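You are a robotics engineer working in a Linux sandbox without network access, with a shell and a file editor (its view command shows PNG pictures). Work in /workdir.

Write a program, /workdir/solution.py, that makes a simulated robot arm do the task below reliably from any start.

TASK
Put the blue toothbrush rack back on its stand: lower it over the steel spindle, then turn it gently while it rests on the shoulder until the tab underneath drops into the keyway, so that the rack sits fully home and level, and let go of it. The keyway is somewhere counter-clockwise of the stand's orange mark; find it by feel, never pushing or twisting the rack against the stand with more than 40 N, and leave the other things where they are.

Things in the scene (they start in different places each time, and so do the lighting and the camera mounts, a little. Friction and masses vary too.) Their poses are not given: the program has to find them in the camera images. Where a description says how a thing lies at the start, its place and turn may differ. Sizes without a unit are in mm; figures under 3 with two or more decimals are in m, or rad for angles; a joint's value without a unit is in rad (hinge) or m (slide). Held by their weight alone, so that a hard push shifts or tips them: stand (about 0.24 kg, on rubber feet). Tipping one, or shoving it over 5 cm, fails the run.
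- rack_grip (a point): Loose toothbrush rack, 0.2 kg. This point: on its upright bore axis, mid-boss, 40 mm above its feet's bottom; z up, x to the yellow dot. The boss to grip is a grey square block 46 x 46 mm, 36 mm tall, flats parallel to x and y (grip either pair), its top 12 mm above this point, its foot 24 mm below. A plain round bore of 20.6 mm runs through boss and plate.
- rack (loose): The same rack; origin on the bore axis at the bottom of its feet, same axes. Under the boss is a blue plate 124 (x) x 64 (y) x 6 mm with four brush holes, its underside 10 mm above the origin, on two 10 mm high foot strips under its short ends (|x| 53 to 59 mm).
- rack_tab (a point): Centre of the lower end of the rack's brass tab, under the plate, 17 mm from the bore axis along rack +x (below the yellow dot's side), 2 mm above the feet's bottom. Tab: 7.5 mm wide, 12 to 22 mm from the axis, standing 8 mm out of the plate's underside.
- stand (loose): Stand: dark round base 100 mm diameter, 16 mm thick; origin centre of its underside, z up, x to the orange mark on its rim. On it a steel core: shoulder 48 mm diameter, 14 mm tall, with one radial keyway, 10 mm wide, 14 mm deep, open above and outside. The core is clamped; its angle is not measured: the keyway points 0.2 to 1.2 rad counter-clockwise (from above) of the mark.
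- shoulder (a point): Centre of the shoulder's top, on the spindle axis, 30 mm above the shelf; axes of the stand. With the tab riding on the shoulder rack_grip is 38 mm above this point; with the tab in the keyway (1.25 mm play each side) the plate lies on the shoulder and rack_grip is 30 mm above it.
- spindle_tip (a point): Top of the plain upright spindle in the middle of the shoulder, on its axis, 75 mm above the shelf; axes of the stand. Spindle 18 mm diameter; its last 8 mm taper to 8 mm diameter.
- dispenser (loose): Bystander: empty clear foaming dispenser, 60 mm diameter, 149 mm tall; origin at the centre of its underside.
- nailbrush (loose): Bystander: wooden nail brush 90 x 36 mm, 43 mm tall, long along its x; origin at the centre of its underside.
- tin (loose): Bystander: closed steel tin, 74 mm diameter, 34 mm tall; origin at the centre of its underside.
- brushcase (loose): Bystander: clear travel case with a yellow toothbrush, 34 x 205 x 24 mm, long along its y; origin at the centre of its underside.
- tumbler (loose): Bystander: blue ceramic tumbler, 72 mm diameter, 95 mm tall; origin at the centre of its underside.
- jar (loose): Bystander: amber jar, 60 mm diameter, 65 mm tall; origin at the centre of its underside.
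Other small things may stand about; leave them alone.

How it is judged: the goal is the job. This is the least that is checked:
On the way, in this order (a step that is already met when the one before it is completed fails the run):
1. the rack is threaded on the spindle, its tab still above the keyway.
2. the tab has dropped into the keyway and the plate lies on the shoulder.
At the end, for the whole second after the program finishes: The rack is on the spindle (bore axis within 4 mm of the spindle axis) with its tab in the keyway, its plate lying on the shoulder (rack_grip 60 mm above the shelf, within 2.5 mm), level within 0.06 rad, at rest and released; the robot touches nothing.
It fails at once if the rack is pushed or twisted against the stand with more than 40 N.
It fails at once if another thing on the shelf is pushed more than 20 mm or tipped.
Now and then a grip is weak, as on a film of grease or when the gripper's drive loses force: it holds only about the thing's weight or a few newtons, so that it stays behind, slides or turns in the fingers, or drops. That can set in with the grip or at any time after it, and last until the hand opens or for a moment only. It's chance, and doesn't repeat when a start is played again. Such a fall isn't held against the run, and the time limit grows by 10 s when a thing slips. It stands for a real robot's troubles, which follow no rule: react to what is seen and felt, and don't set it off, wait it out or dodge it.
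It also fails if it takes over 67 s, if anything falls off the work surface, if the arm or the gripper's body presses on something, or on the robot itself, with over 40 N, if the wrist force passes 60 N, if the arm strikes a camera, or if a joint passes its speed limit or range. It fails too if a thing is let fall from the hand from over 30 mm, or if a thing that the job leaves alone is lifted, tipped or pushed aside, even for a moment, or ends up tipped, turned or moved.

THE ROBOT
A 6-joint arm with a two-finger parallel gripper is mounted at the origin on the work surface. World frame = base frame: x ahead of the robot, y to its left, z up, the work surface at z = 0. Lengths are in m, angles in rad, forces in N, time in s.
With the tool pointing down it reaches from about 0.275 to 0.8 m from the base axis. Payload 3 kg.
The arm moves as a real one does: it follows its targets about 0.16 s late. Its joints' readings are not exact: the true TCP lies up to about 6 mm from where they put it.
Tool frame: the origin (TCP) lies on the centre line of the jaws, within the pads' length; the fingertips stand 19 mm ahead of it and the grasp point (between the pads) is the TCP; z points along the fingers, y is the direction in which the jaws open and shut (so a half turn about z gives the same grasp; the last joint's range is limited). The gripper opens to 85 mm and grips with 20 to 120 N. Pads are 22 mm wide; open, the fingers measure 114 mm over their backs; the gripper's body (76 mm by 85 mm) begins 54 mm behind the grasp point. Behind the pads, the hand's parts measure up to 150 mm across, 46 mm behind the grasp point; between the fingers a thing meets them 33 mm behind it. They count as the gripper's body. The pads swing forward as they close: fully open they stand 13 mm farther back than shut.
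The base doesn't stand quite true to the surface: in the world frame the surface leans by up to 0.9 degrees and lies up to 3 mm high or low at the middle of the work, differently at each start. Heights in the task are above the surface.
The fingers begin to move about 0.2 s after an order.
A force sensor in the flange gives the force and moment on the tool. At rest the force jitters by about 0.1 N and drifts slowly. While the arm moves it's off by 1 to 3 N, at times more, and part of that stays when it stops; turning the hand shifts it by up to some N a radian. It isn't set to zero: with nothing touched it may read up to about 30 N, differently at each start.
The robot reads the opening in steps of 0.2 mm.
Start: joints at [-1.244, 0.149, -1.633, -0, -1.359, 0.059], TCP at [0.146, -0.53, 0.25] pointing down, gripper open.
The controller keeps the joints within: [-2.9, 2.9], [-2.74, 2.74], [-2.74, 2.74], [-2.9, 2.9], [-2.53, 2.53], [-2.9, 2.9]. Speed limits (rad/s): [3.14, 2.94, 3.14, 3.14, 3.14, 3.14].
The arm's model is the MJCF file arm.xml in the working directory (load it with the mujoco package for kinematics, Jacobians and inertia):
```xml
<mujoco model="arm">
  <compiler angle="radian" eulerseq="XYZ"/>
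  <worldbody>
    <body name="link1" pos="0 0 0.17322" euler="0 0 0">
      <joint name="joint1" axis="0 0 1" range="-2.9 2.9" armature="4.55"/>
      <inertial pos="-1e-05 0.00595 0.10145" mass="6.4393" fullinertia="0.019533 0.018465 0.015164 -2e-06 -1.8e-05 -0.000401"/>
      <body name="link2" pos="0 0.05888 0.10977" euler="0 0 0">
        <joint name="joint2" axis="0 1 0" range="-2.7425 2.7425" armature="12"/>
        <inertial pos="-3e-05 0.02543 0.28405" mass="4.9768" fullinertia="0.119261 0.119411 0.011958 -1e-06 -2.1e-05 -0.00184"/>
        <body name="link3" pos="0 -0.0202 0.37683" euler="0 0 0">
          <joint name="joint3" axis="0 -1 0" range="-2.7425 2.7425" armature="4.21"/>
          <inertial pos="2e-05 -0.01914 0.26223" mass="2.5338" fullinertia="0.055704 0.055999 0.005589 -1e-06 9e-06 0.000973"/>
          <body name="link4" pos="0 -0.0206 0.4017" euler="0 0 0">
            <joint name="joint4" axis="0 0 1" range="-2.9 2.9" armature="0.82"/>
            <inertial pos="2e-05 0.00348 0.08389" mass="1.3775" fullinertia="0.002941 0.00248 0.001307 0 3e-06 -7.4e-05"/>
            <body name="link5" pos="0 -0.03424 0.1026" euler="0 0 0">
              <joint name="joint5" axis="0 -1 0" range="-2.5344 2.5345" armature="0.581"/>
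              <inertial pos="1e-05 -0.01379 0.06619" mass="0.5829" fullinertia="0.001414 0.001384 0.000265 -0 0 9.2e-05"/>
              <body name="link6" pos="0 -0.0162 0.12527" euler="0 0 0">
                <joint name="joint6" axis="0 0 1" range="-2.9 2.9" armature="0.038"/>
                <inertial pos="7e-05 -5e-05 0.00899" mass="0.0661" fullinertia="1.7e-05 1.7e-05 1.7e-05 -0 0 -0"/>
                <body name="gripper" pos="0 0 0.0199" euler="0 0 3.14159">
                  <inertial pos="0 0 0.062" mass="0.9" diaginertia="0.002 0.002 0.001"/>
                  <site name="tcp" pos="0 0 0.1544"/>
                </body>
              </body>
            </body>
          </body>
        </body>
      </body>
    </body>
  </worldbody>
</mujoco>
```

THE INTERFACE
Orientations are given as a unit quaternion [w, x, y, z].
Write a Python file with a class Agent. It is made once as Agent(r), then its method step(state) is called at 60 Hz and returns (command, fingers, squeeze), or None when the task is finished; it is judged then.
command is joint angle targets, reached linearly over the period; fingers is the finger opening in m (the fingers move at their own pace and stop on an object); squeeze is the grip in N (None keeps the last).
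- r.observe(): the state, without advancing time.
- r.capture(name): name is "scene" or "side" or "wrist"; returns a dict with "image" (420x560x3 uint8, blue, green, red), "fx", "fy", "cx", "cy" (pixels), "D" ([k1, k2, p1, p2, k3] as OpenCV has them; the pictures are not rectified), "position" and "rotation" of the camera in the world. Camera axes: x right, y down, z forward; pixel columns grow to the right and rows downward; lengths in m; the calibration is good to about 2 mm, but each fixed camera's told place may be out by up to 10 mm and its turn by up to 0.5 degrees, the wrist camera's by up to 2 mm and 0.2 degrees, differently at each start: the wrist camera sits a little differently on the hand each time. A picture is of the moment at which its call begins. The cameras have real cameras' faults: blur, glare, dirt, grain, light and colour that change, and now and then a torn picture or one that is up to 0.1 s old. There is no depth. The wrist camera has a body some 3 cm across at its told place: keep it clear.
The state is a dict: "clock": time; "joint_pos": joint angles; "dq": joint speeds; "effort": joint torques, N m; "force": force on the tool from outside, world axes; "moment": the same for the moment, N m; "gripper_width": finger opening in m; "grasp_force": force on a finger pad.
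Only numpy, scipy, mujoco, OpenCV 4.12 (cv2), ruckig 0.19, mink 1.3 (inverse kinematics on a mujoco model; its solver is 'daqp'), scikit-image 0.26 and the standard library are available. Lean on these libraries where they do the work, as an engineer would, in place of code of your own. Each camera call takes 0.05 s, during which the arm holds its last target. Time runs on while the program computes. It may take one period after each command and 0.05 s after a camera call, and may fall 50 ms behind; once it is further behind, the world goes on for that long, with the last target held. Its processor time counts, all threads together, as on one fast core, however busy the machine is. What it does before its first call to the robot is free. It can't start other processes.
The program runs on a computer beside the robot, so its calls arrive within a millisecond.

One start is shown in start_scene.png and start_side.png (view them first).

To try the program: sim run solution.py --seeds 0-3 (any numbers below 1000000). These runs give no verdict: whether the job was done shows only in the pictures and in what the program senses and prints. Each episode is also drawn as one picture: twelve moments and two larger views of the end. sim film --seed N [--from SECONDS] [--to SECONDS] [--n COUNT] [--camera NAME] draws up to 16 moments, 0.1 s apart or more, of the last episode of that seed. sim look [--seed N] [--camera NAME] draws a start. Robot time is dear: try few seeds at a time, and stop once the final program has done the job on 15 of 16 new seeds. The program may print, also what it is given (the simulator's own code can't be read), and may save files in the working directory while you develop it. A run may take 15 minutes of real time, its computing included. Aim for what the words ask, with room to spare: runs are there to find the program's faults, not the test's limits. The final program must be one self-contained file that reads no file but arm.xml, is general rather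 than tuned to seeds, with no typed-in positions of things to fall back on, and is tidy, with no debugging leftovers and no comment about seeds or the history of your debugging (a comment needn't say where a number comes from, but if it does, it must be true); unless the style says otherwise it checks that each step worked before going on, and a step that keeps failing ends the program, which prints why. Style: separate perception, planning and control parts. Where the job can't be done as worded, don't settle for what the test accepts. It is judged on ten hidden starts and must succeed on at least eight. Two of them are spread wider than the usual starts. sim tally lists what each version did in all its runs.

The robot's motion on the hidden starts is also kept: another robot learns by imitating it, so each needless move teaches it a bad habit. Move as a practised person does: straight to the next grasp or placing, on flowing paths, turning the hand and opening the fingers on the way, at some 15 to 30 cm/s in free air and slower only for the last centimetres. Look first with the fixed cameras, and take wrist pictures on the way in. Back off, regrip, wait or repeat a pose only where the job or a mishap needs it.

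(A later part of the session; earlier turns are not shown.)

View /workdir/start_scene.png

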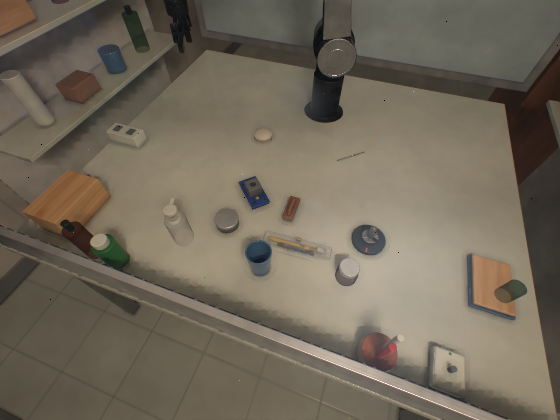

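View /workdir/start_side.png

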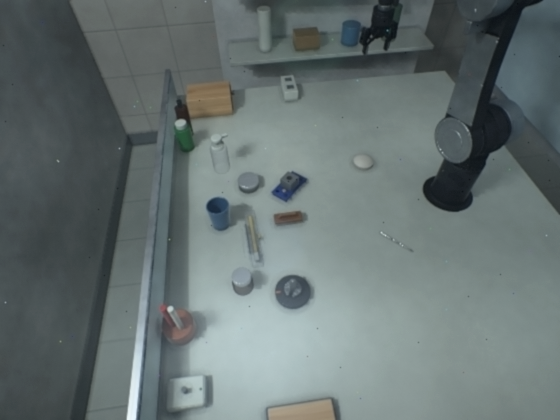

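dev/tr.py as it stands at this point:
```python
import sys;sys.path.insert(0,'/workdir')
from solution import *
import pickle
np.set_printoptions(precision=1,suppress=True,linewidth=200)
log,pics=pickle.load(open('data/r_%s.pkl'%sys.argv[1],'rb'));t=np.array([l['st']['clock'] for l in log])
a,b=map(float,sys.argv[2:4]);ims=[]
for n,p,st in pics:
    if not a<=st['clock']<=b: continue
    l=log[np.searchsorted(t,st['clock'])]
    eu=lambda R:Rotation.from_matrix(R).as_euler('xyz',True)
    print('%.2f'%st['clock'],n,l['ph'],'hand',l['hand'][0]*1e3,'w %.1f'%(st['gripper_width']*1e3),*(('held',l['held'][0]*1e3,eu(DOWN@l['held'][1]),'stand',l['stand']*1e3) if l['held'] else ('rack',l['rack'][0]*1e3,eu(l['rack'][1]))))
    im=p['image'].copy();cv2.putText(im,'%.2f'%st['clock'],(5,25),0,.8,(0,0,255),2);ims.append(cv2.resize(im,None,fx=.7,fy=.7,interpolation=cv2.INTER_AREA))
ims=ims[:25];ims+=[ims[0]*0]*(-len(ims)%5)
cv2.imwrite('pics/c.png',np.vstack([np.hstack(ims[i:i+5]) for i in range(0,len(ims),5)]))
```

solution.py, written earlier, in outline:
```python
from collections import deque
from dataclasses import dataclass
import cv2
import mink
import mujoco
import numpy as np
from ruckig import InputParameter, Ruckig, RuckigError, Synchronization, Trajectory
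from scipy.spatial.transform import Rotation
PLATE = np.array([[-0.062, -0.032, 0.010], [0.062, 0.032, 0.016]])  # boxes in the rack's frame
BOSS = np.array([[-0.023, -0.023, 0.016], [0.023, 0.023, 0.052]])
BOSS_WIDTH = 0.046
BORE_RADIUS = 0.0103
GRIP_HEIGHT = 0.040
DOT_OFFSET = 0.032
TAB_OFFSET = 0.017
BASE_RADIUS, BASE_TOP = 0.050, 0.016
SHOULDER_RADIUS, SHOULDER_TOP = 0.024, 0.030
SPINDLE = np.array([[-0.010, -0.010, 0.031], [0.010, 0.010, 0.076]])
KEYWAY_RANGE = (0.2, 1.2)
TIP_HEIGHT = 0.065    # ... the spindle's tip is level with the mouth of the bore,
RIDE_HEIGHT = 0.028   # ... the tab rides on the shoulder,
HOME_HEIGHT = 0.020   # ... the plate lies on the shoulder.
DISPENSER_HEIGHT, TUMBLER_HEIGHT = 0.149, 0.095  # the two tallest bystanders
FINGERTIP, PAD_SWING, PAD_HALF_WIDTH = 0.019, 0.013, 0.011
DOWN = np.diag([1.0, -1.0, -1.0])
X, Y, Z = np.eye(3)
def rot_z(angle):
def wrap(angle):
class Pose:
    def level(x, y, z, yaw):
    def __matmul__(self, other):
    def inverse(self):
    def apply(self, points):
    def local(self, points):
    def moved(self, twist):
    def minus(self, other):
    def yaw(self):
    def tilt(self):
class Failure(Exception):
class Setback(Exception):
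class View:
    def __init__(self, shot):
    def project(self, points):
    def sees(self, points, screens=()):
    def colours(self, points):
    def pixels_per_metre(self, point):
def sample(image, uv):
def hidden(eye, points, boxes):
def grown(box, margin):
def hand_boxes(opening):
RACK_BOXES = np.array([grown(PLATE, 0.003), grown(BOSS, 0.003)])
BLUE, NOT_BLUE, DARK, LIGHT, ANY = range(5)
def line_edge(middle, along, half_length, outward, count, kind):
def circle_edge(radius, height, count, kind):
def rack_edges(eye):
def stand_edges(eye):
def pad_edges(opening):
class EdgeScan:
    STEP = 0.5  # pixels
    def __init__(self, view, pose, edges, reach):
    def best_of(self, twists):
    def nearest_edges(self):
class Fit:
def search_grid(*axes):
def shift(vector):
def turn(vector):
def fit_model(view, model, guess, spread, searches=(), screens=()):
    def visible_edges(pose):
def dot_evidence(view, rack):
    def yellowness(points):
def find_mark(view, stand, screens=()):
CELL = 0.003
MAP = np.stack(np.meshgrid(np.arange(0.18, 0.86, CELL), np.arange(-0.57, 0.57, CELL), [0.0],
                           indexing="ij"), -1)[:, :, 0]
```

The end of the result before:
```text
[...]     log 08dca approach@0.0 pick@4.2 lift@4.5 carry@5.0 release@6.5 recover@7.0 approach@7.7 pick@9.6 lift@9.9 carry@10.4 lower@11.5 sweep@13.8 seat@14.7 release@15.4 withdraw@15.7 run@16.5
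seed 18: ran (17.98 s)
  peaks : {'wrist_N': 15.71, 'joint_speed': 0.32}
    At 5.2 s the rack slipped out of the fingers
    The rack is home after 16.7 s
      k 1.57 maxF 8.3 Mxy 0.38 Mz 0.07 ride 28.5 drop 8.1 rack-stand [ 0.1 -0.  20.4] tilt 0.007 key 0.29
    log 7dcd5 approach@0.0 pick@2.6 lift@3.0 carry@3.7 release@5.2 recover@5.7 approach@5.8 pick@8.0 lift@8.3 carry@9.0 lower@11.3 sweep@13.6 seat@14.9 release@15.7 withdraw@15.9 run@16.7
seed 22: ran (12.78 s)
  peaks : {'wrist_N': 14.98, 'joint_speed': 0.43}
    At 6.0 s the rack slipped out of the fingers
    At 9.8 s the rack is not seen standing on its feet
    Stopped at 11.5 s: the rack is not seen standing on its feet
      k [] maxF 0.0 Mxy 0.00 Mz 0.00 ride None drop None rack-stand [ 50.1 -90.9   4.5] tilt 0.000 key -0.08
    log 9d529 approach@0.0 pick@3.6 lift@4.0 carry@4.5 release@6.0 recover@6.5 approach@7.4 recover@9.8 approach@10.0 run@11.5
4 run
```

```bash
cd /workdir; python dev/tr.py 9d529 5.5 12 | tail -22
```

View /workdir/pics/c.png

```text
6.63 wrist recover hand [519.9 266.7 147.6] w 66.7 rack [519.9 267.9  23.5] [ 0.   0.  20.8]
6.70 wrist recover hand [520.  266.8 147.6] w 67.9 rack [519.9 267.9  23.5] [ 0.   0.  20.8]
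7.40 scene approach hand [520.4 267.2 180.2] w 68.1 rack [570. 177.   0.] [ 0.  0. 15.]
7.40 side approach hand [520.4 267.2 180.2] w 68.1 rack [570. 177.   0.] [ 0.  0. 15.]
7.52 wrist approach hand [520.3 267.1 183.4] w 68.1 rack [570. 177.   0.] [ 0.  0. 15.]
7.80 wrist approach hand [520.6 266.2 184. ] w 68.1 rack [570. 177.   0.] [ 0.  0. 15.]
8.07 wrist approach hand [541.  230.4 187.8] w 68.1 rack [570. 177.   0.] [ 0.  0. 15.]
8.35 wrist approach hand [564.3 185.7 187.5] w 68.1 rack [570. 177.   0.] [ 0.  0. 15.]
8.63 wrist approach hand [569.7 177.4 184.2] w 68.1 rack [570. 177.   0.] [ 0.  0. 15.]
8.92 wrist approach hand [569.9 177.4 184.1] w 68.1 rack [570. 177.   0.] [ 0.  0. 15.]
9.20 wrist approach hand [569.9 177.4 184. ] w 68.1 rack [570. 177.   0.] [ 0.  0. 15.]
9.48 wrist approach hand [570.1 176.6 184. ] w 68.1 rack [570. 177.   0.] [ 0.  0. 15.]
9.77 wrist approach hand [570.1 176.5 184. ] w 68.1 rack [570. 177.   0.] [ 0.  0. 15.]
9.83 wrist recover hand [570.1 176.6 184. ] w 68.1 rack [570. 177.   0.] [ 0.  0. 15.]
9.90 wrist recover hand [570.1 176.5 184. ] w 68.1 rack [570. 177.   0.] [ 0.  0. 15.]
9.97 scene approach hand [570.1 176.5 184. ] w 68.1 rack [570. 177.   0.] [ 0.  0. 15.]
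9.97 side approach hand [570.1 176.5 184. ] w 68.1 rack [570. 177.   0.] [ 0.  0. 15.]
10.18 wrist approach hand [570.1 176.5 184. ] w 68.1 rack [570. 177.   0.] [ 0.  0. 15.]
10.47 wrist approach hand [570.1 176.5 184. ] w 68.1 rack [570. 177.   0.] [ 0.  0. 15.]
10.75 wrist approach hand [570.1 176.6 184. ] w 68.1 rack [570. 177.   0.] [ 0.  0. 15.]
11.03 wrist approach hand [570.1 176.5 184. ] w 68.1 rack [570. 177.   0.] [ 0.  0. 15.]
11.32 wrist approach hand [570.1 176.5 184. ] w 68.1 rack [570. 177.   0.] [ 0.  0. 15.]
```

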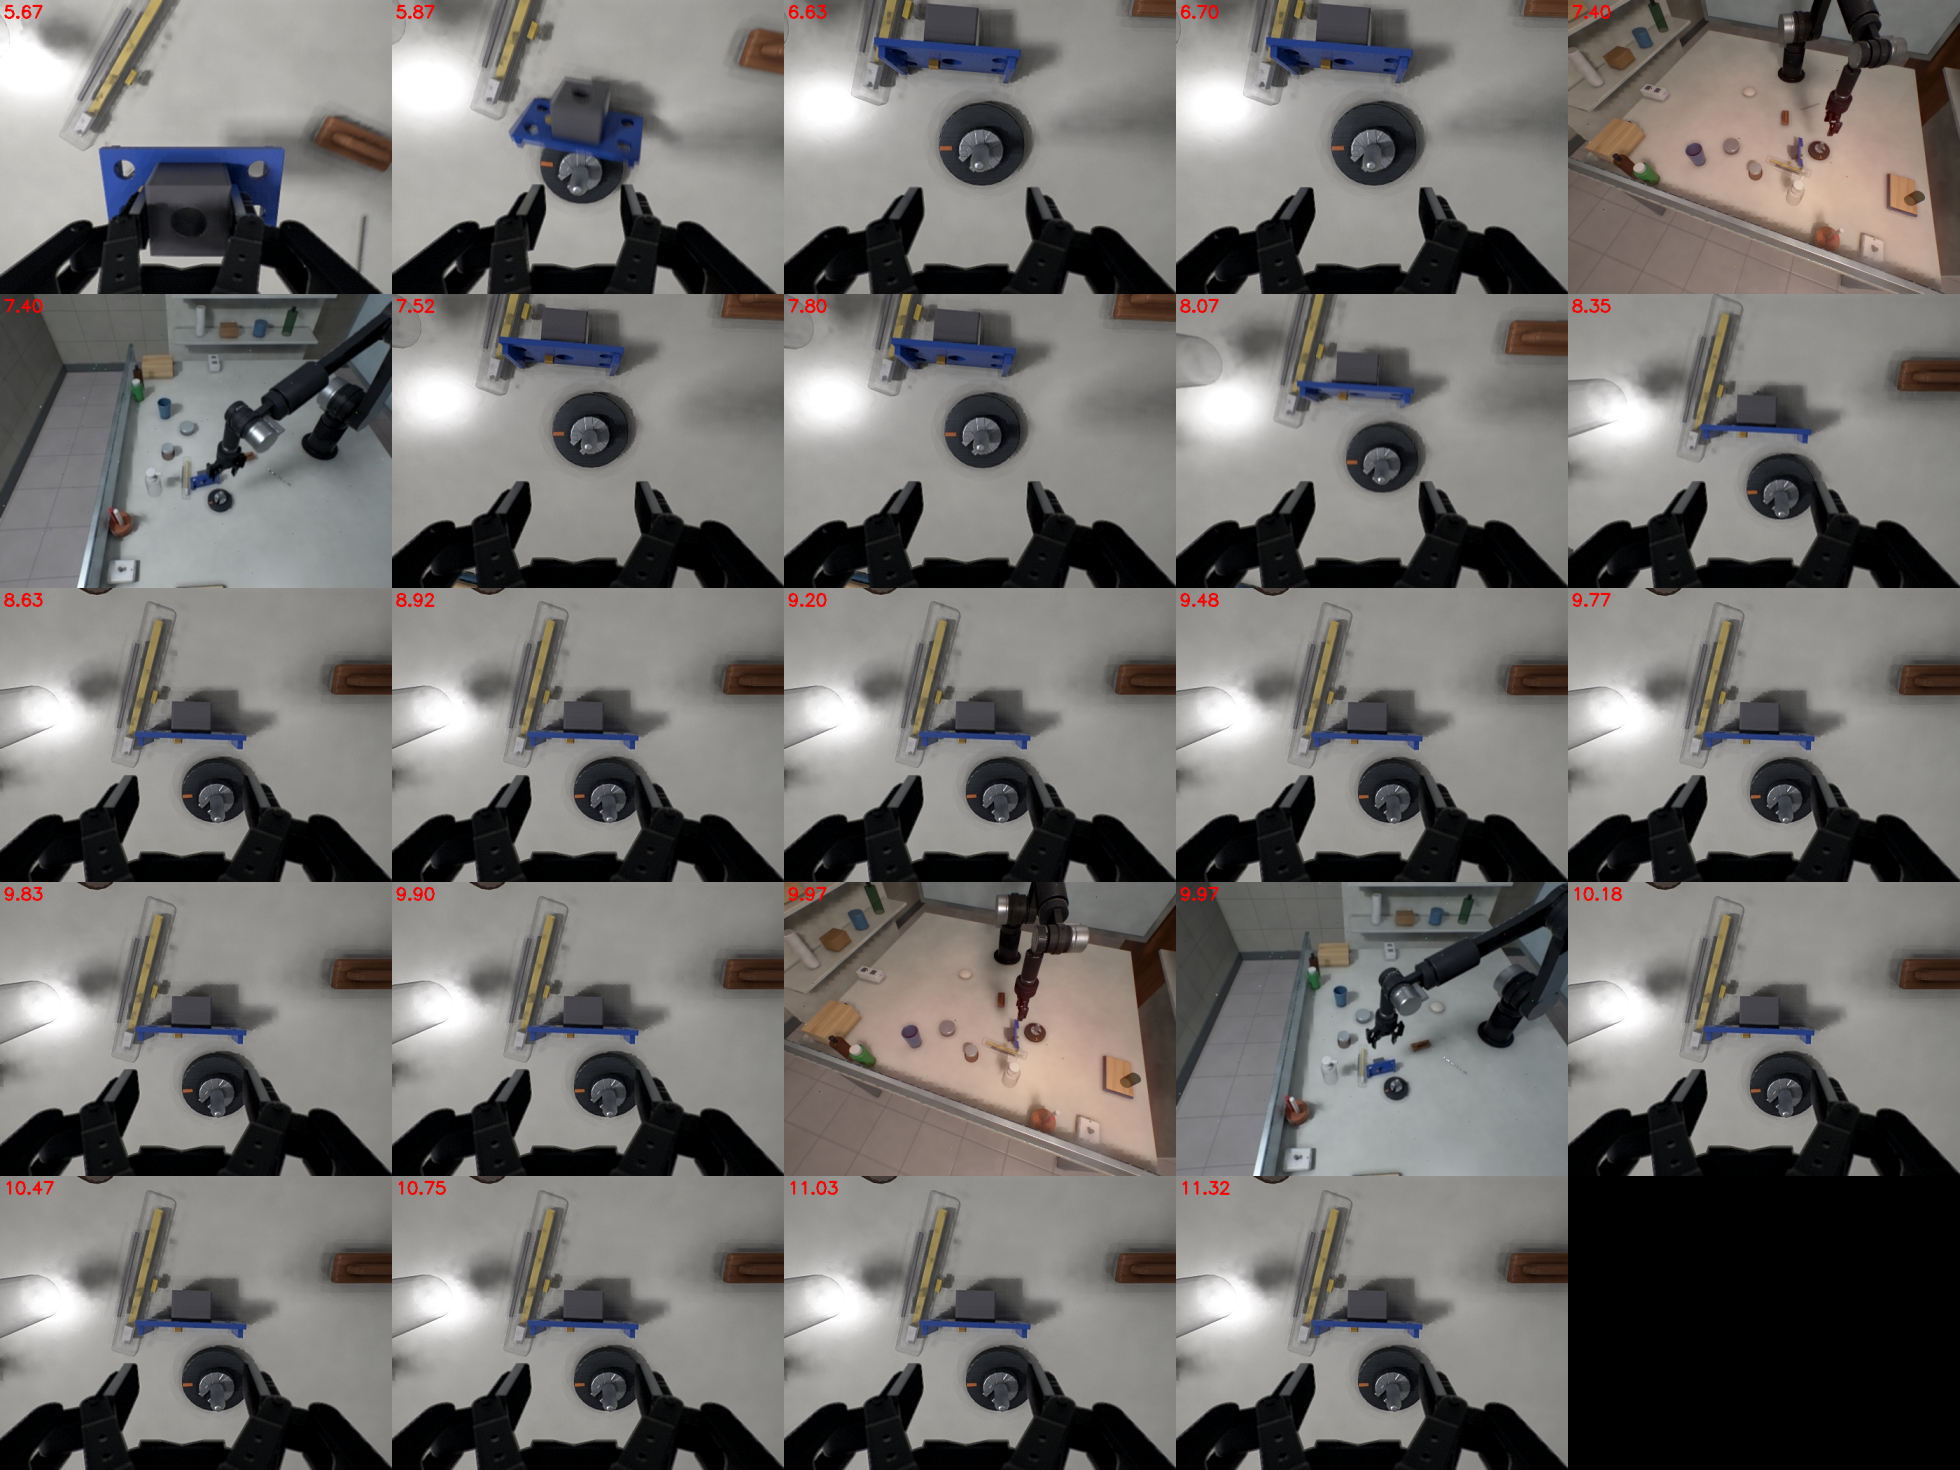

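```bash
cd /workdir; cat > dev/marg.py <<'E'
import sys;sys.path.insert(0,'/workdir')
from solution import *
import pickle,glob
np.set_printoptions(precision=2,suppress=True,linewidth=200)
for f in sorted(glob.glob('data/r_*')):
    log,pics=pickle.load(open(f,'rb'));V=[View(pics[i][1]) for i in (1,2)];T=[top_view(v) for v in V];e=Perception();e.survey(V)
    R=[[sc]+[getattr(fit_model(v,rack_edges,g,(.015,.015,.001,.005,.005,.15),[e.WIDE]),'share',0) for v in V] for sc,g in rack_candidates(T)[:2]]
    S=[]
    for sc,g in stand_candidates(T,e.rack.pose)[:2]:
        F=[fit_model(v,stand_edges,g,(.015,.015,.001,.001,.001,.001),[e.WIDE_ROUND]) for v in V];S.append([sc]+[find_mark(v,x.pose)[1] for v,x in zip(V,F)])
    print(f[7:12],np.ravel(R),'dot %.2f'%e.dot,np.ravel(S),'markerr %.2f'%wrap(e.mark-log[-1]['mark']),'yawerr %.2f'%wrap(e.rack.pose.yaw-Pose(*[l['rack'] for l in log if l['ph']=='pick'][0]).yaw))
E
python dev/marg.py; sed -n '520,690p;960,1400p' solution.py
```

```text
0190b [0.46 1.   0.83 0.35 1.   0.82] dot 0.06 [0.85 0.41 0.18 0.35 0.   0.  ] markerr 0.00 yawerr 0.03
08dca [0.31 0.91 0.88 0.16 0.91 0.89] dot 0.15 [0.77 0.34 0.   0.35 0.   0.  ] markerr -0.01 yawerr -0.00
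1ff5d [0.22 0.89 0.8  0.12 0.09 0.34] dot 0.07 [0.6  0.28 0.   0.36 0.   0.  ] markerr 0.00 yawerr -0.02
46c4a [0.33 1.   0.83 0.14 0.21 0.17] dot 0.05 [0.67 0.36 0.   0.35 0.   0.  ] markerr 0.00 yawerr 0.00
59da2 [0.46 0.97 0.9  0.19 0.19 0.16] dot 0.12 [0.64 0.27 0.   0.4  0.   0.  ] markerr -0.02 yawerr 0.01
5ba26 [0.44 1.   0.81 0.21 0.32 0.19] dot 0.10 [0.86 0.41 0.12 0.43 0.   0.  ] markerr -0.04 yawerr -0.01
6806f [0.32 0.93 0.88 0.14 0.18 0.31] dot 0.18 [0.82 0.26 0.09 0.33 0.   0.  ] markerr -0.01 yawerr -0.01
6dbec [0.49 1.   0.85 0.2  0.29 0.2 ] dot 0.15 [0.82 0.38 0.13 0.32 0.   0.  ] markerr -0.00 yawerr 0.01
7dcd5 [0.42 0.99 0.91 0.18 0.99 0.9 ] dot 0.05 [0.64 0.22 0.13 0.34 0.   0.  ] markerr -0.02 yawerr 0.01
848da [0.42 1.   0.85 0.18 0.2  0.18] dot 0.07 [0.77 0.45 0.11 0.37 0.   0.  ] markerr 0.00 yawerr -0.00
9d529 [0.5  0.95 0.82 0.19 0.14 0.19] dot 0.11 [0.79 0.35 0.22 0.39 0.   0.  ] markerr 0.00 yawerr -0.01
aad7c [0.58 1.   0.81 0.28 0.29 0.18] dot 0.13 [0.82 0.32 0.22 0.37 0.   0.  ] markerr -0.05 yawerr -0.00
b2684 [0.26 0.95 0.78 0.21 0.19 0.16] dot 0.01 [0.66 0.34 0.13 0.4  0.   0.  ] markerr 0.01 yawerr 3.14
b301a [0.53 0.98 0.88 0.24 0.29 0.12] dot 0.13 [0.61 0.29 0.15 0.52 0.   0.  ] markerr 0.00 yawerr 0.01
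b36ab [0.49 0.97 0.91 0.21 0.19 0.29] dot 0.13 [0.85 0.37 0.13 0.37 0.   0.  ] markerr 0.01 yawerr 0.00
b9829 [0.5  1.   0.84 0.26 1.   0.85] dot 0.08 [0.7  0.28 0.11 0.29 0.   0.  ] markerr -0.03 yawerr -0.00
d5c68 [0.29 0.97 0.8  0.18 0.97 0.85] dot 0.08 [0.72 0.25 0.13 0.51 0.   0.  ] markerr 0.00 yawerr -0.02
dc611 [0.34 0.99 0.79 0.17 0.35 0.16] dot 0.16 [0.75 0.3  0.09 0.27 0.   0.  ] markerr -0.01 yawerr 0.01
df806 [0.58 0.96 0.87 0.21 0.2  0.19] dot 0.08 [0.79 0.4  0.   0.38 0.   0.  ] markerr -0.05 yawerr -0.00
e65ad [0.47 0.97 0.92 0.24 0.21 0.3 ] dot 0.12 [0.79 0.35 0.   0.45 0.   0.  ] markerr -0.03 yawerr 0.01
e96e5 [0.27 0.9  0.9  0.14 0.26 0.47] dot 0.17 [0.75 0.27 0.12 0.43 0.   0.  ] markerr -0.01 yawerr -0.01
        self.tall = None                     # places where something tall may stand
        self.dot = 0.0                       # evidence for the side that the dot is taken to be on
        self.mark_sum = np.zeros(2)
        self.held = None                     # the rack in the tool frame
        self.held_doubt = None               # a different pose in the hand, seen once so far
        self.held_misses = 0                 # pictures in a row that did not show it there

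    @property
    def mark(self):
        return np.arctan2(self.mark_sum[1], self.mark_sum[0])

    # ---- the wrist camera ----

    def calibrate(self, view, hand, opening):
        """Correct the wrist camera's told place by where it sees the open finger pads."""
        self.told_mount = self.mount = hand.inverse() @ view.pose
        fit = fit_model(view, lambda eye: pad_edges(opening), hand, [0.002] * 3 + [1e-4] * 3, [self.NARROW])
        if fit and fit.share > 0.7:
            self.mount = fit.pose.inverse() @ view.pose

    def wrist_view(self, shot, opening):
        """A wrist picture, and the hand's pose at the moment it shows."""
        view = View(shot)
        hand = view.pose @ self.told_mount.inverse()
        view.pose, view.screens = hand @ self.mount, [(hand, hand_boxes(opening))]
        return view, hand

    # ---- the fixed cameras ----

    def survey(self, views):
        """Find rack and stand in pictures from the fixed cameras."""
        tops = [top_view(view) for view in views]
        if not (self._survey_rack(views, tops) and self._survey_stand(views, tops)):
            return False
        self.rack_surveyed, self.tall = self.rack.pose.p, tall_places(views)
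        return True

    def _survey_rack(self, views, tops):
        spread = (0.015, 0.015, 0.001, 0.005, 0.005, 0.15)
        candidates, best = rack_candidates(tops), 0.7
        for score, guess in candidates:
            if score < 0.5 * candidates[0][0]:
                break
            fits = [(view, fit_model(view, rack_edges, guess, spread, [self.WIDE])) for view in views]
            fits = [(view, fit) for view, fit in fits if fit]
            score += sum(fit.share for _, fit in fits) / len(views)
            if fits and score > best:
                pose = guess.moved(np.mean([fit.pose.minus(guess) for _, fit in fits], 0))
                best, self.rack, self.dot = score, Estimate(pose, self.UPRIGHT), 0.0
                self._note_dot(sum(dot_evidence(view, fit.pose) for view, fit in fits))
        if self.rack is None:
            return False
        self.lookalikes = [pose.p for _, pose in candidates if np.linalg.norm(pose.p - self.rack.pose.p) > 0.09]
        return True

    def _survey_stand(self, views, tops):
        spread = (0.015, 0.015, 0.001, 0.001, 0.001, 0.001)
        best = 0.5
        for score, guess in stand_candidates(tops, self.rack.pose):
            fits = [(view, fit_model(view, stand_edges, guess, spread, [self.WIDE_ROUND])) for view in views]
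            fits = [(view, fit) for view, fit in fits if fit]
            marks = [find_mark(view, fit.pose) for view, fit in fits]
            mark = sum(clarity * rot_z(angle)[:2, 0] for angle, clarity in marks)
            score += min(2 * np.linalg.norm(mark), 0.4)
            if score > best and np.any(mark):
                best, self.mark_sum = score, 0.1 * mark
                self.stand = Estimate(Pose(np.mean([fit.pose.p for _, fit in fits], 0), np.eye(3)), self.ROUND)
        return self.stand is not None

    # ---- the rack where it lies ----

    def _note_dot(self, evidence):
        self.dot += evidence
        if self.dot < 0:
            self.rack.pose = self.rack.pose @ Pose.level(0, 0, 0, np.pi)
            self.dot = -self.dot

    def see_rack(self, view):
        self.rack.move_eye(view.pose.p)
        spread, fit = self.rack.first_spread, None
        if self.rack.sure():
            fit = fit_model(view, rack_edges, self.rack.pose, spread, [self.NARROW])
        if fit is None or fit.share <= 0.6:
            if spread is self.UPRIGHT:
                fit = fit_model(view, rack_edges, self.rack.pose, spread, [self.WIDE, self.NARROW])
            else:
                fit = self._fit_leaning(view, self.rack.pose)
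        if fit and fit.matched >= 40 and fit.share > 0.6 and self.rack.update(fit):
            self._note_dot(dot_evidence(view, fit.pose))

    def _fit_leaning(self, view, guess):
        """Fit a rack that may have come to lean on something."""
        flat = Pose.level(*guess.p, guess.yaw)
        leans = [flat.moved(shift(0.02 * Z) + turn(0.35 * axis)) for axis in (*flat.R.T[:2], *-flat.R.T[:2])]
        best = None
        if not view.sees(guess.apply(BOSS[1:] * Z))[0]:
            return None
        for start in [guess, *leans]:
            fit = fit_model(view, rack_edges, start, self.LEANING, [self.WIDE, self.TILTS, self.NARROW])
            fit = fit and fit_model(view, rack_edges, fit.pose, self.LEANING, [self.NARROW / 2])
            if fit and fit.matched >= 50 and fit.share > (best.share + 0.05 if best else 0.65):
                best = fit
                if best.share > 0.82:
                    break
        return best

    def expect_rack(self, pose):
        """Start afresh from a guess at a rack that has been let go or lost."""
        self.rack = Estimate(pose, self.LEANING)
        self.held = self.held_doubt = self.rack_surveyed = None
        self.dot = min(self.dot, 0.05)

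    def search_rack(self, views):
        """Look for a fallen rack all over the surface."""
        for score, pose in rack_candidates([top_view(view) for view in views]):
            known = any(np.linalg.norm(pose.p - place) < 0.03 for place in self.lookalikes)
            if score > (0.35 if known else 0.08):
                self.expect_rack(pose)
                self.dot = 0.0
                return True
        return False

    # ---- the rack in the hand, and the stand ----

    def take_hold(self, hand):
        if self.rack_surveyed is not None:  # the fixed cameras err much alike on rack and stand
            self.stand.pose = self.stand.pose.moved(shift(self.rack.pose.p - self.rack_surveyed))
            self.rack_surveyed = None
        self.held, self.held_doubt, self.held_misses = hand.inverse() @ self.rack.pose, None, 0

    def see_held(self, view, hand):
        """Follow the rack in the fingers. A jump is believed at the second picture that shows one."""
        guess = hand @ (self.held_doubt or self.held)
        fit = fit_model(view, rack_edges, guess, [0.004] * 3 + [0.03] * 3)
        if fit is None or fit.share < 0.75:
            across, jaws, along = hand.R.T
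            slides = search_grid((shift(0.008 * across), 13), (shift(0.016 * along), 17), (turn(0.2 * jaws), 7))
            slid = fit_model(view, rack_edges, guess, self.LEANING, [slides, slides / 3])
            if slid and (fit is None or slid.share > fit.share + 0.08):
                fit = slid
        if fit is None or fit.matched < 30 or fit.share < 0.6:
            self.held_misses += 1
            return
        seen, self.held_misses = hand.inverse() @ fit.pose, 0
        change = seen.minus(self.held)
        if np.linalg.norm(change[:3]) < 0.002 and np.linalg.norm(change[3:]) < 0.04:
            self.held, self.held_doubt = self.held.moved(0.5 * change), None
        elif self.held_doubt:
            self.held, self.held_doubt = seen, None
        else:
            self.held_doubt = seen

    def doubt_stand(self):
        self.stand = Estimate(self.stand.pose, self.ROUND)

    def see_stand(self, view, rack):
        """Refine the stand's place and the direction of its mark; `rack` may hide part of it."""
        screens = [(rack, RACK_BOXES)]
        self.stand.move_eye(view.pose.p)
        searches, needed = ([], 18) if self.stand.sure() else ([self.WIDE_ROUND, self.NARROW], 28)
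        spread = (0.015, 0.015, 0.015, 0.005, 0.005, 0.001)
        fit = fit_model(view, stand_edges, self.stand.pose, spread, searches, screens)
        if fit and fit.matched >= needed and fit.share > 0.6 and self.stand.update(fit):
            angle, clarity = find_mark(view, fit.pose, screens)
            self.mark_sum += clarity * rot_z(angle)[:2, 0]


# ======================================================================================
# Planning
# ======================================================================================

        coords = self.arm.coords.copy()
        bore = hand_pose(coords).R @ (self.eyes.held @ MOUTH).p
        coords[:3] += (np.array([*sideways, -sink]) - np.cross(Z * turn_rate, bore)) * PERIOD
        coords[3] += turn_rate * PERIOD
        return self.arm.put(coords)

    def halt(self):
        """Take back the way that the command is ahead of the arm."""
        return self.step(-max(self.lead - 0.0002, 0.0) / PERIOD)

    def press(self, turn_rate=0.0, sideways=(0.0, 0.0)):
        """Keep the load between a light and a firm press."""
        load, sink = self.load, 0.0
        if load < self.LIGHT_PRESS:
            sink = self.PRESS_GAIN * (self.LIGHT_PRESS + 1.0 - load) + 5.0 * max(-self.lead, 0.0)
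        elif load > self.FIRM_PRESS and -self.lead < 0.0004 * (load - self.FIRM_PRESS):
            sink = -min(self.PRESS_GAIN * (load - self.FIRM_PRESS), 0.02)
        return self.step(sink, turn_rate, sideways)


# ======================================================================================
# The job
# ======================================================================================

SQUEEZE = 30.0           # N
CONTACT = 4.0            # N
MAX_TWIST = 0.3          # N m, under 20 N at the tab
BLEND = 0.5              # s by which one leg of a path overlaps the next
HOVER = TIP_HEIGHT + 0.012
THREAD_SPEED, DROP_SPEED, LANDING_SPEED = 0.03, 0.018, 0.007
SWEEP_SPEED = 0.35       # rad/s: stopping takes about half of the tab's play
MAX_GRIPS, MAX_THREADINGS = 5, 3


class Job:
    """The steps of the task, written as generators of commands."""

    def __init__(self, robot, arm):
        self.robot, self.arm, self.eyes = robot, arm, Perception()
        self.touch = Touch(arm, self.eyes)
        self.last_look = -1.0
        self.unseen = 0     # approaches that did not find the rack
        self.grip = None    # the rack in the tool frame when it was gripped
        self.ride = None    # the rack's height at which its tab was felt on the shoulder

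    def run(self):
        self.survey()
        for _ in range(MAX_GRIPS):
            try:
                if not self.looks_home():
                    yield from self.pick()
                    if on_spindle(self.eyes.rack.pose, self.eyes.stand.pose):
                        yield from self.straighten()
                    else:
                        height = carrying_height(self.arm.hand.p, self.eyes.stand.pose.p, self.eyes.tall)
                        yield from self.lift(height)
                        yield from self.carry(height)
                    yield from self.thread()
                    yield from self.find_keyway()
                    yield from self.release()
                yield from self.withdraw()
                print(f"The rack is home after {self.arm.clock:.1f} s")
                return
            except Setback as setback:
                print(f"At {self.arm.clock:.1f} s {setback}")
                yield from self.recover()
        raise Failure(f"the rack was not home after {MAX_GRIPS} tries")

    def low_enough(self, height):
        """Whether a rack at this height has its plate on the shoulder."""
        if self.ride is None:
            return height < HOME_HEIGHT + 0.003
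        return height < self.ride - (RIDE_HEIGHT - HOME_HEIGHT) + 0.002

    def looks_home(self):
        rack, stand = self.eyes.rack.pose, self.eyes.stand.pose
        return (self.eyes.rack.sightings > 0 and on_spindle(rack, stand) and rack.tilt < 0.05
                and self.low_enough(rack.p[2] - stand.p[2] - 0.002))

    # ---- looking ----

    def fixed_views(self):
        return [View(self.robot.capture(name)) for name in ("scene", "side")]

    def survey(self):
        self.eyes.calibrate(View(self.robot.capture("wrist")), self.arm.hand, self.arm.width)
        if not any(self.eyes.survey(self.fixed_views()) for _ in range(5)):
            raise Failure("the fixed cameras do not show both the rack and the stand with its mark")

    def wrist_view(self):
        self.last_look = self.arm.clock
        return self.eyes.wrist_view(self.robot.capture("wrist"), self.arm.width)

    def look_at_rack(self):
        self.eyes.see_rack(self.wrist_view()[0])

    def look_at_held(self):
        self.eyes.see_held(*self.wrist_view())

    def look_at_both(self):
        view, hand = self.wrist_view()
< truncated lines 294-298 >
...elf.arm.clock - self.last_look > (0.1 if self.eyes.held_doubt else interval)

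    def holding(self):
        slack = self.arm.state["grasp_force"] < 0.2 * SQUEEZE
        return self.arm.width > BOSS_WIDTH - 0.006 and not (slack and self.eyes.held_misses >= 2)

    def check_held(self):
        if self.eyes.held and not self.holding():
            raise Setback("the rack slipped out of the fingers")

    def slip(self):
        """How far the rack has slid out of the fingers since it was gripped; negative if pushed in."""
        return self.eyes.held.p[2] - self.grip.p[2]

    # ---- free motion ----

    def glide(self, look=None, interval=0.25):
        """One step along the profiles. The three periods of a picture are bridged evenly."""
        self.check_held()
        if look and self.look_due(interval):
            yield self.arm.glide(2.5)
            look()
            yield self.arm.glide(2.5)
        else:
            yield self.arm.glide()

    def wait(self, seconds, until=lambda: False):
        end = self.arm.clock + seconds
        while self.arm.clock < end and not until():
            yield self.arm.glide()

    def pick(self):
        yield from self.approach()
        arm = self.arm
        arm.opening, arm.squeeze = 0.0, SQUEEZE
        yield from self.wait(0.25)
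        arm.tare()
        yield from self.wait(0.5, until=lambda: arm.state["grasp_force"] > 0.5 * SQUEEZE)
        if abs(arm.width - BOSS_WIDTH) > 0.005:
            raise Setback("the fingers did not close on the boss")
        self.eyes.take_hold(arm.hand)
        self.grip = self.eyes.held

    def approach(self):
        """Bring the open fingers round the boss, refining the rack's pose on the way in."""
        arm, eyes = self.arm, self.eyes
        planned_for, yaw, descending, idle_since = None, None, False, arm.clock
        while True:
            rack = eyes.rack.pose
            if planned_for is None or np.linalg.norm(rack.minus(planned_for)[3:]) > 0.25:
                yaw, planned_for = choose_grasp_yaw(rack, eyes.stand.pose, eyes.mark, arm.coords[3]), rack
            goal = grasp_coords(rack, yaw)
            z, safe = arm.coords[2], safe_height(arm.coords, goal)
            away = np.linalg.norm(goal[:2] - arm.coords[:2])

            too_low = z < (safe - 0.045 if safe > HIGH_WAY else safe - 0.008)
            if not too_low or descending:
                arm.aim_across(goal)
                descending = arm.across.remaining < (2 * BLEND if descending else BLEND)
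            if eyes.rack.sightings == 0:
                arm.aim_height(HIGH_WAY + FINGERTIP, CLIMB_SPEED if z < HIGH_WAY else 0.06)
            elif not descending:
                arm.aim_height(safe, CLIMB_SPEED if z < safe else 0.06)
            elif eyes.rack.sightings >= 2 and (arm.across.remaining < 0.35 or safe == goal[2]):
                arm.aim_height(goal[2])
                if arm.height.remaining < 0.02 and arm.across.remaining < 0.1:
                    return
            else:
                arm.aim_height(goal[2] + OVER_BOSS + 0.015)

            if arm.across.remaining + arm.height.remaining > 0.1:
                idle_since = arm.clock
            elif arm.clock - idle_since > 1.5:
                self.unseen += 1
                raise (Setback if self.unseen < 2 else Failure)("the rack is not seen standing on its feet")
            watching = away < 0.15 and (z > goal[2] + 0.03 or eyes.rack.sightings < 2)
            yield from self.glide(self.look_at_rack if watching else None)

    def lift(self, height):
        """Rise towards the carrying height and make sure that the rack comes along."""
        arm = self.arm
        start, self.last_look = arm.coords[2], arm.clock + 0.15
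        arm.aim_height(height + self.eyes.held.p[2])
        while arm.height.remaining > BLEND:
            yield from self.glide(self.look_at_held, 0.2)
            if self.slip() > 0.005:
                yield from self.put_back(start)
                raise Setback("the rack slid in the fingers as it was lifted")

    def put_back(self, picked_at):
        """Lower a sliding rack to where it stood."""
        arm = self.arm
        while True:
            arm.aim_height(picked_at + self.slip() + 0.002, 0.12)
            if arm.height.remaining < 0.02 or self.touch.load > 2 * CONTACT:
                break
            yield from self.glide(self.look_at_held, 0.2)
        if self.touch.load > 2 * CONTACT:
            yield self.touch.halt()

    def carry(self, height):
        """Cross over the bystanders and come down just above the spindle, looking on the way."""
        arm, eyes = self.arm, self.eyes
        yaw = self.sweep_start_yaw()
        end_on = abs(eyes.held.R[0, 0]) > 0.7  # the plate will hide the stand once it is over it
        seen_near = arriving = peeking = False
        deadline = arm.clock + 10.0
        while True:
            rack_goal = Pose(eyes.stand.pose.p + Z * HOVER, rot_z(eyes.mark + SWEEP[0]))
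            goal = holding_coords(rack_goal, eyes.held, yaw)
            cruise = (HIGH_WAY if peeking else height) + eyes.held.p[2]
            away = np.linalg.norm(goal[:2] - arm.hand.p[:2])
            if peeking and not seen_near and arm.coords[2] > cruise - 0.02:
                goal[:2] -= 0.06 * rot_z(yaw)[:2, 0]  # draw the rack out of the line of sight
                arriving = False
            arm.aim_across(goal)
            arriving = arriving or (arm.across.remaining < BLEND and away < 0.08)
            peeking = peeking or (not seen_near and arm.across.remaining + arm.height.remaining < 0.05)
            lined_up = arm.across.remaining < 0.3

            if not arriving or (not seen_near and (end_on or peeking)):
                arm.aim_height(cruise)
            elif not seen_near:
                arm.aim_height(goal[2] + LOW_WAY - HOVER)
            elif arm.coords[2] > goal[2] + 0.002:
                arm.aim_height(goal[2], end_velocity=-THREAD_SPEED if lined_up else 0.0)
            elif lined_up:
                return
            else:
                arm.aim_height(goal[2])

            if arm.clock > deadline:
                raise Failure("the wrist camera does not show the stand")
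            sightings = eyes.stand.sightings
            yield from self.glide(self.look_at_both, 0.17 if away < 0.16 else 0.4)
            seen_near = seen_near or (eyes.stand.sightings > sightings and away < 0.13)

    def sweep_start_yaw(self):
        yaw = placing_yaw(self.eyes.stand.pose, self.eyes.mark, wrap(self.arm.hand.yaw - self.touch.rack.yaw))
        return self.arm.coords[3] if yaw is None else yaw

    def straighten(self):
        """Raise a rack that was gripped askew on the spindle just off the shoulder, and level it."""
        arm, eyes, rack = self.arm, self.eyes, self.touch.rack
        x, y, _ = rack.apply(Z * 0.024)  # the middle of the length of bore that the spindle is in
        yaw, hand_yaw = rack.yaw, arm.coords[3]
        if not SWEEP[0] - 0.1 < wrap(yaw - eyes.mark) < SWEEP[1]:
            yaw, hand_yaw = eyes.mark + SWEEP[0], self.sweep_start_yaw()
        goal = holding_coords(Pose.level(x, y, rack.p[2] + 0.005, yaw), eyes.held, hand_yaw)
        arm.aim_across(goal)
        arm.aim_height(goal[2])
        while arm.across.remaining + arm.height.remaining > 0:
            yield from self.glide()
        yield from self.wait(0.3)
        arm.tare()

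    # ---- on the stand ----

    def watch_grip(self):
        """A weak grip lets the hand sink while the rack stays, which feels like free travel."""
        if self.look_due(0.4):
            self.look_at_held()
        if self.touch.height < RIDE_HEIGHT + 0.008 and self.slip() < -0.003:
            raise Setback("the rack slid in the fingers on the stand")

    def thread(self):
        """Lower the rack over the spindle; if it sticks, look at the stand again and retry."""
        for _ in range(MAX_THREADINGS):
            if (yield from self.lower()):
                return
            print(f"At {self.arm.clock:.1f} s the rack stuck on the spindle")
            self.eyes.doubt_stand()
            height = self.eyes.stand.pose.p[2] + LOW_WAY
            self.arm.aim_height(height + self.eyes.held.p[2])
            while self.arm.height.remaining > 0.1:
                yield from self.glide(self.look_at_held)
            yield from self.carry(height)
        raise Failure("the rack does not go over the spindle")

    def lower(self):
        """Sink until the rack rests on the shoulder. False if it sticks higher up."""
        touch, stuck_for = self.touch, 0.0
        while stuck_for < 1.5 and self.slip() > -0.008:
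            self.check_held()
            height = touch.height
            if height > TIP_HEIGHT + 0.006 and stuck_for == 0.0 and touch.load < 3 * CONTACT:
                self.arm.tare()
            if touch.load > CONTACT:
                if height < RIDE_HEIGHT + 0.008:
                    yield touch.halt()
                    return True
                yield touch.halt() if stuck_for == 0.0 else touch.press(sideways=touch.give_way())
                stuck_for += PERIOD
                self.watch_grip()
                continue
            if height < HOME_HEIGHT - 0.006:
                raise Setback("the rack did not meet the shoulder")
            to_go = height - touch.lead - RIDE_HEIGHT - 0.0015
            contact_near = TIP_HEIGHT - 0.01 < height < TIP_HEIGHT + 0.015 or -0.005 < to_go < 0.008
            if not contact_near:
                self.watch_grip()
            sink = np.clip(5.0 * to_go, LANDING_SPEED, DROP_SPEED if stuck_for else THREAD_SPEED)
            yield touch.step(sink, sideways=touch.give_way())
        return False

    def find_keyway(self):
        """Turn the rack on the shoulder until the tab drops in and the plate is felt to bear."""
        touch, deadline = self.touch, self.arm.clock + 20.0
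        if self.low_enough(touch.height):
            return
        self.ride = touch.height if self.ride is None else self.ride
        for share, end in ((1.0, SWEEP[1]), (-0.6, SWEEP[0] - 0.2)):
            while (yield from self.sweep(share * SWEEP_SPEED, self.eyes.mark + end, deadline)):
                yield from self.seat()
                if self.low_enough(touch.height):
                    return
                if touch.height < self.ride - 0.003:
                    raise Setback("the tab stuck in the keyway")
        self.ride = None
        raise Setback("no keyway was felt")

    def sweep(self, speed, end, deadline):
        """Turn while the tab is felt on the shoulder, sink where it is not. True once it has sunk."""
        touch = self.touch
        level, rate, last_felt = touch.height, 0.0, self.arm.clock
        twists = deque(maxlen=40)  # only recent ones are compared, as the reading drifts with the turn
        while touch.height > level - 0.0012:
            self.check_held()
            twists.append(touch.twist)
            if wrap(end - touch.rack.yaw) * speed < 0:
                return False
            if abs(twists[-1] - twists[0]) > MAX_TWIST or self.arm.clock > deadline:
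                raise Setback("the rack would not turn on the shoulder")
            felt = np.clip((touch.load - 3.0) / 2.0, 0.0, 1.0)
            rate = min(felt, rate + 5.0 * PERIOD)
            if felt > 0.5:
                last_felt = self.arm.clock
            elif self.arm.clock - last_felt > 0.3:
                self.watch_grip()
            yield touch.press(rate * speed)
        return True

    def seat(self):
        """Sink until the rack bears again, and see that it was not the fingers that slid."""
        touch = self.touch
        bottom = self.ride - (RIDE_HEIGHT - HOME_HEIGHT)
        while touch.load < CONTACT:
            self.check_held()
            to_go = touch.height - touch.lead - bottom
            if to_go < -0.008:
                raise Setback("the plate did not meet the shoulder")
            if not -0.002 < to_go < 0.003:
                self.watch_grip()
            yield touch.step(np.clip(6.0 * to_go, LANDING_SPEED, DROP_SPEED))
        yield touch.halt()
        self.look_at_held()
        if self.eyes.held_doubt:
            self.look_at_held()
        yield touch.press()

    def release(self):
        """Open the fingers, noting where the rack should be."""
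        arm, eyes = self.arm, self.eyes
        eyes.expect_rack(self.touch.rack if eyes.held and self.holding() else eyes.rack.pose)
        arm.opening = APPROACH_OPENING
        yield from self.wait(1.0, until=lambda: arm.width > BOSS_WIDTH + 0.006)

    def withdraw(self):
        """Rise clear, and check in the pictures on the way up that the rack is home."""
        arm, eyes = self.arm, self.eyes
        arm.aim_height(max(arm.coords[2], eyes.rack.pose.p[2] + GRIP_HEIGHT + OVER_BOSS + 0.015))
        self.last_look, deadline = arm.clock, arm.clock + 2.5
        while arm.height.remaining > 0 or (eyes.rack.sightings < 2 and arm.clock < deadline):
            yield from self.glide(self.look_at_rack, 0.2)
        if not self.looks_home():
            if self.ride is None and eyes.rack.sightings and eyes.rack.pose.tilt > 0.05:
                self.ride = eyes.rack.pose.p[2] - eyes.stand.pose.p[2] + 0.0015  # it leans on its tab
            raise Setback("the rack was not home when let go")

    def recover(self):
        """Stop, open the hand and find the rack again."""
        arm, eyes = self.arm, self.eyes
        last_held = self.touch.rack if eyes.held else None
        arm.brake()
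        yield from self.release()
        yield from self.wait(0.5, until=lambda: arm.width > APPROACH_OPENING - 0.003)
        eyes.doubt_stand()
        guesses = [eyes.rack.pose]
        if last_held and np.linalg.norm(last_held.p[:2] - eyes.stand.pose.p[:2]) < 0.03:
            guesses.insert(0, Pose(eyes.stand.pose.p + Z * RIDE_HEIGHT, rot_z(last_held.yaw)))
        for guess in guesses:
            if np.linalg.norm(guess.p[:2] - arm.hand.p[:2]) < 0.06:
                eyes.expect_rack(guess)
                for _ in range(2):
                    self.look_at_rack()
                    yield arm.glide()
                if eyes.rack.sightings:
                    return
        arm.aim_height(max(arm.coords[2], HIGH_WAY + FINGERTIP))
        yield from self.wait(1.5, until=lambda: arm.height.remaining + arm.across.remaining == 0)
        for _ in range(3):
            if eyes.search_rack(self.fixed_views()):
                return
            yield from self.wait(0.3)
        raise Failure("the fallen rack is not to be seen")


class Agent:
    def __init__(self, robot):
        self.arm = Arm()
        self.job = Job(robot, self.arm)
        self.commands = self.job.run()

    def step(self, state):
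        self.arm.sense(state)
        try:
            return next(self.commands, None)
        except Failure as failure:
            print(f"Stopped at {state['clock']:.1f} s: {failure}")
            return None
```

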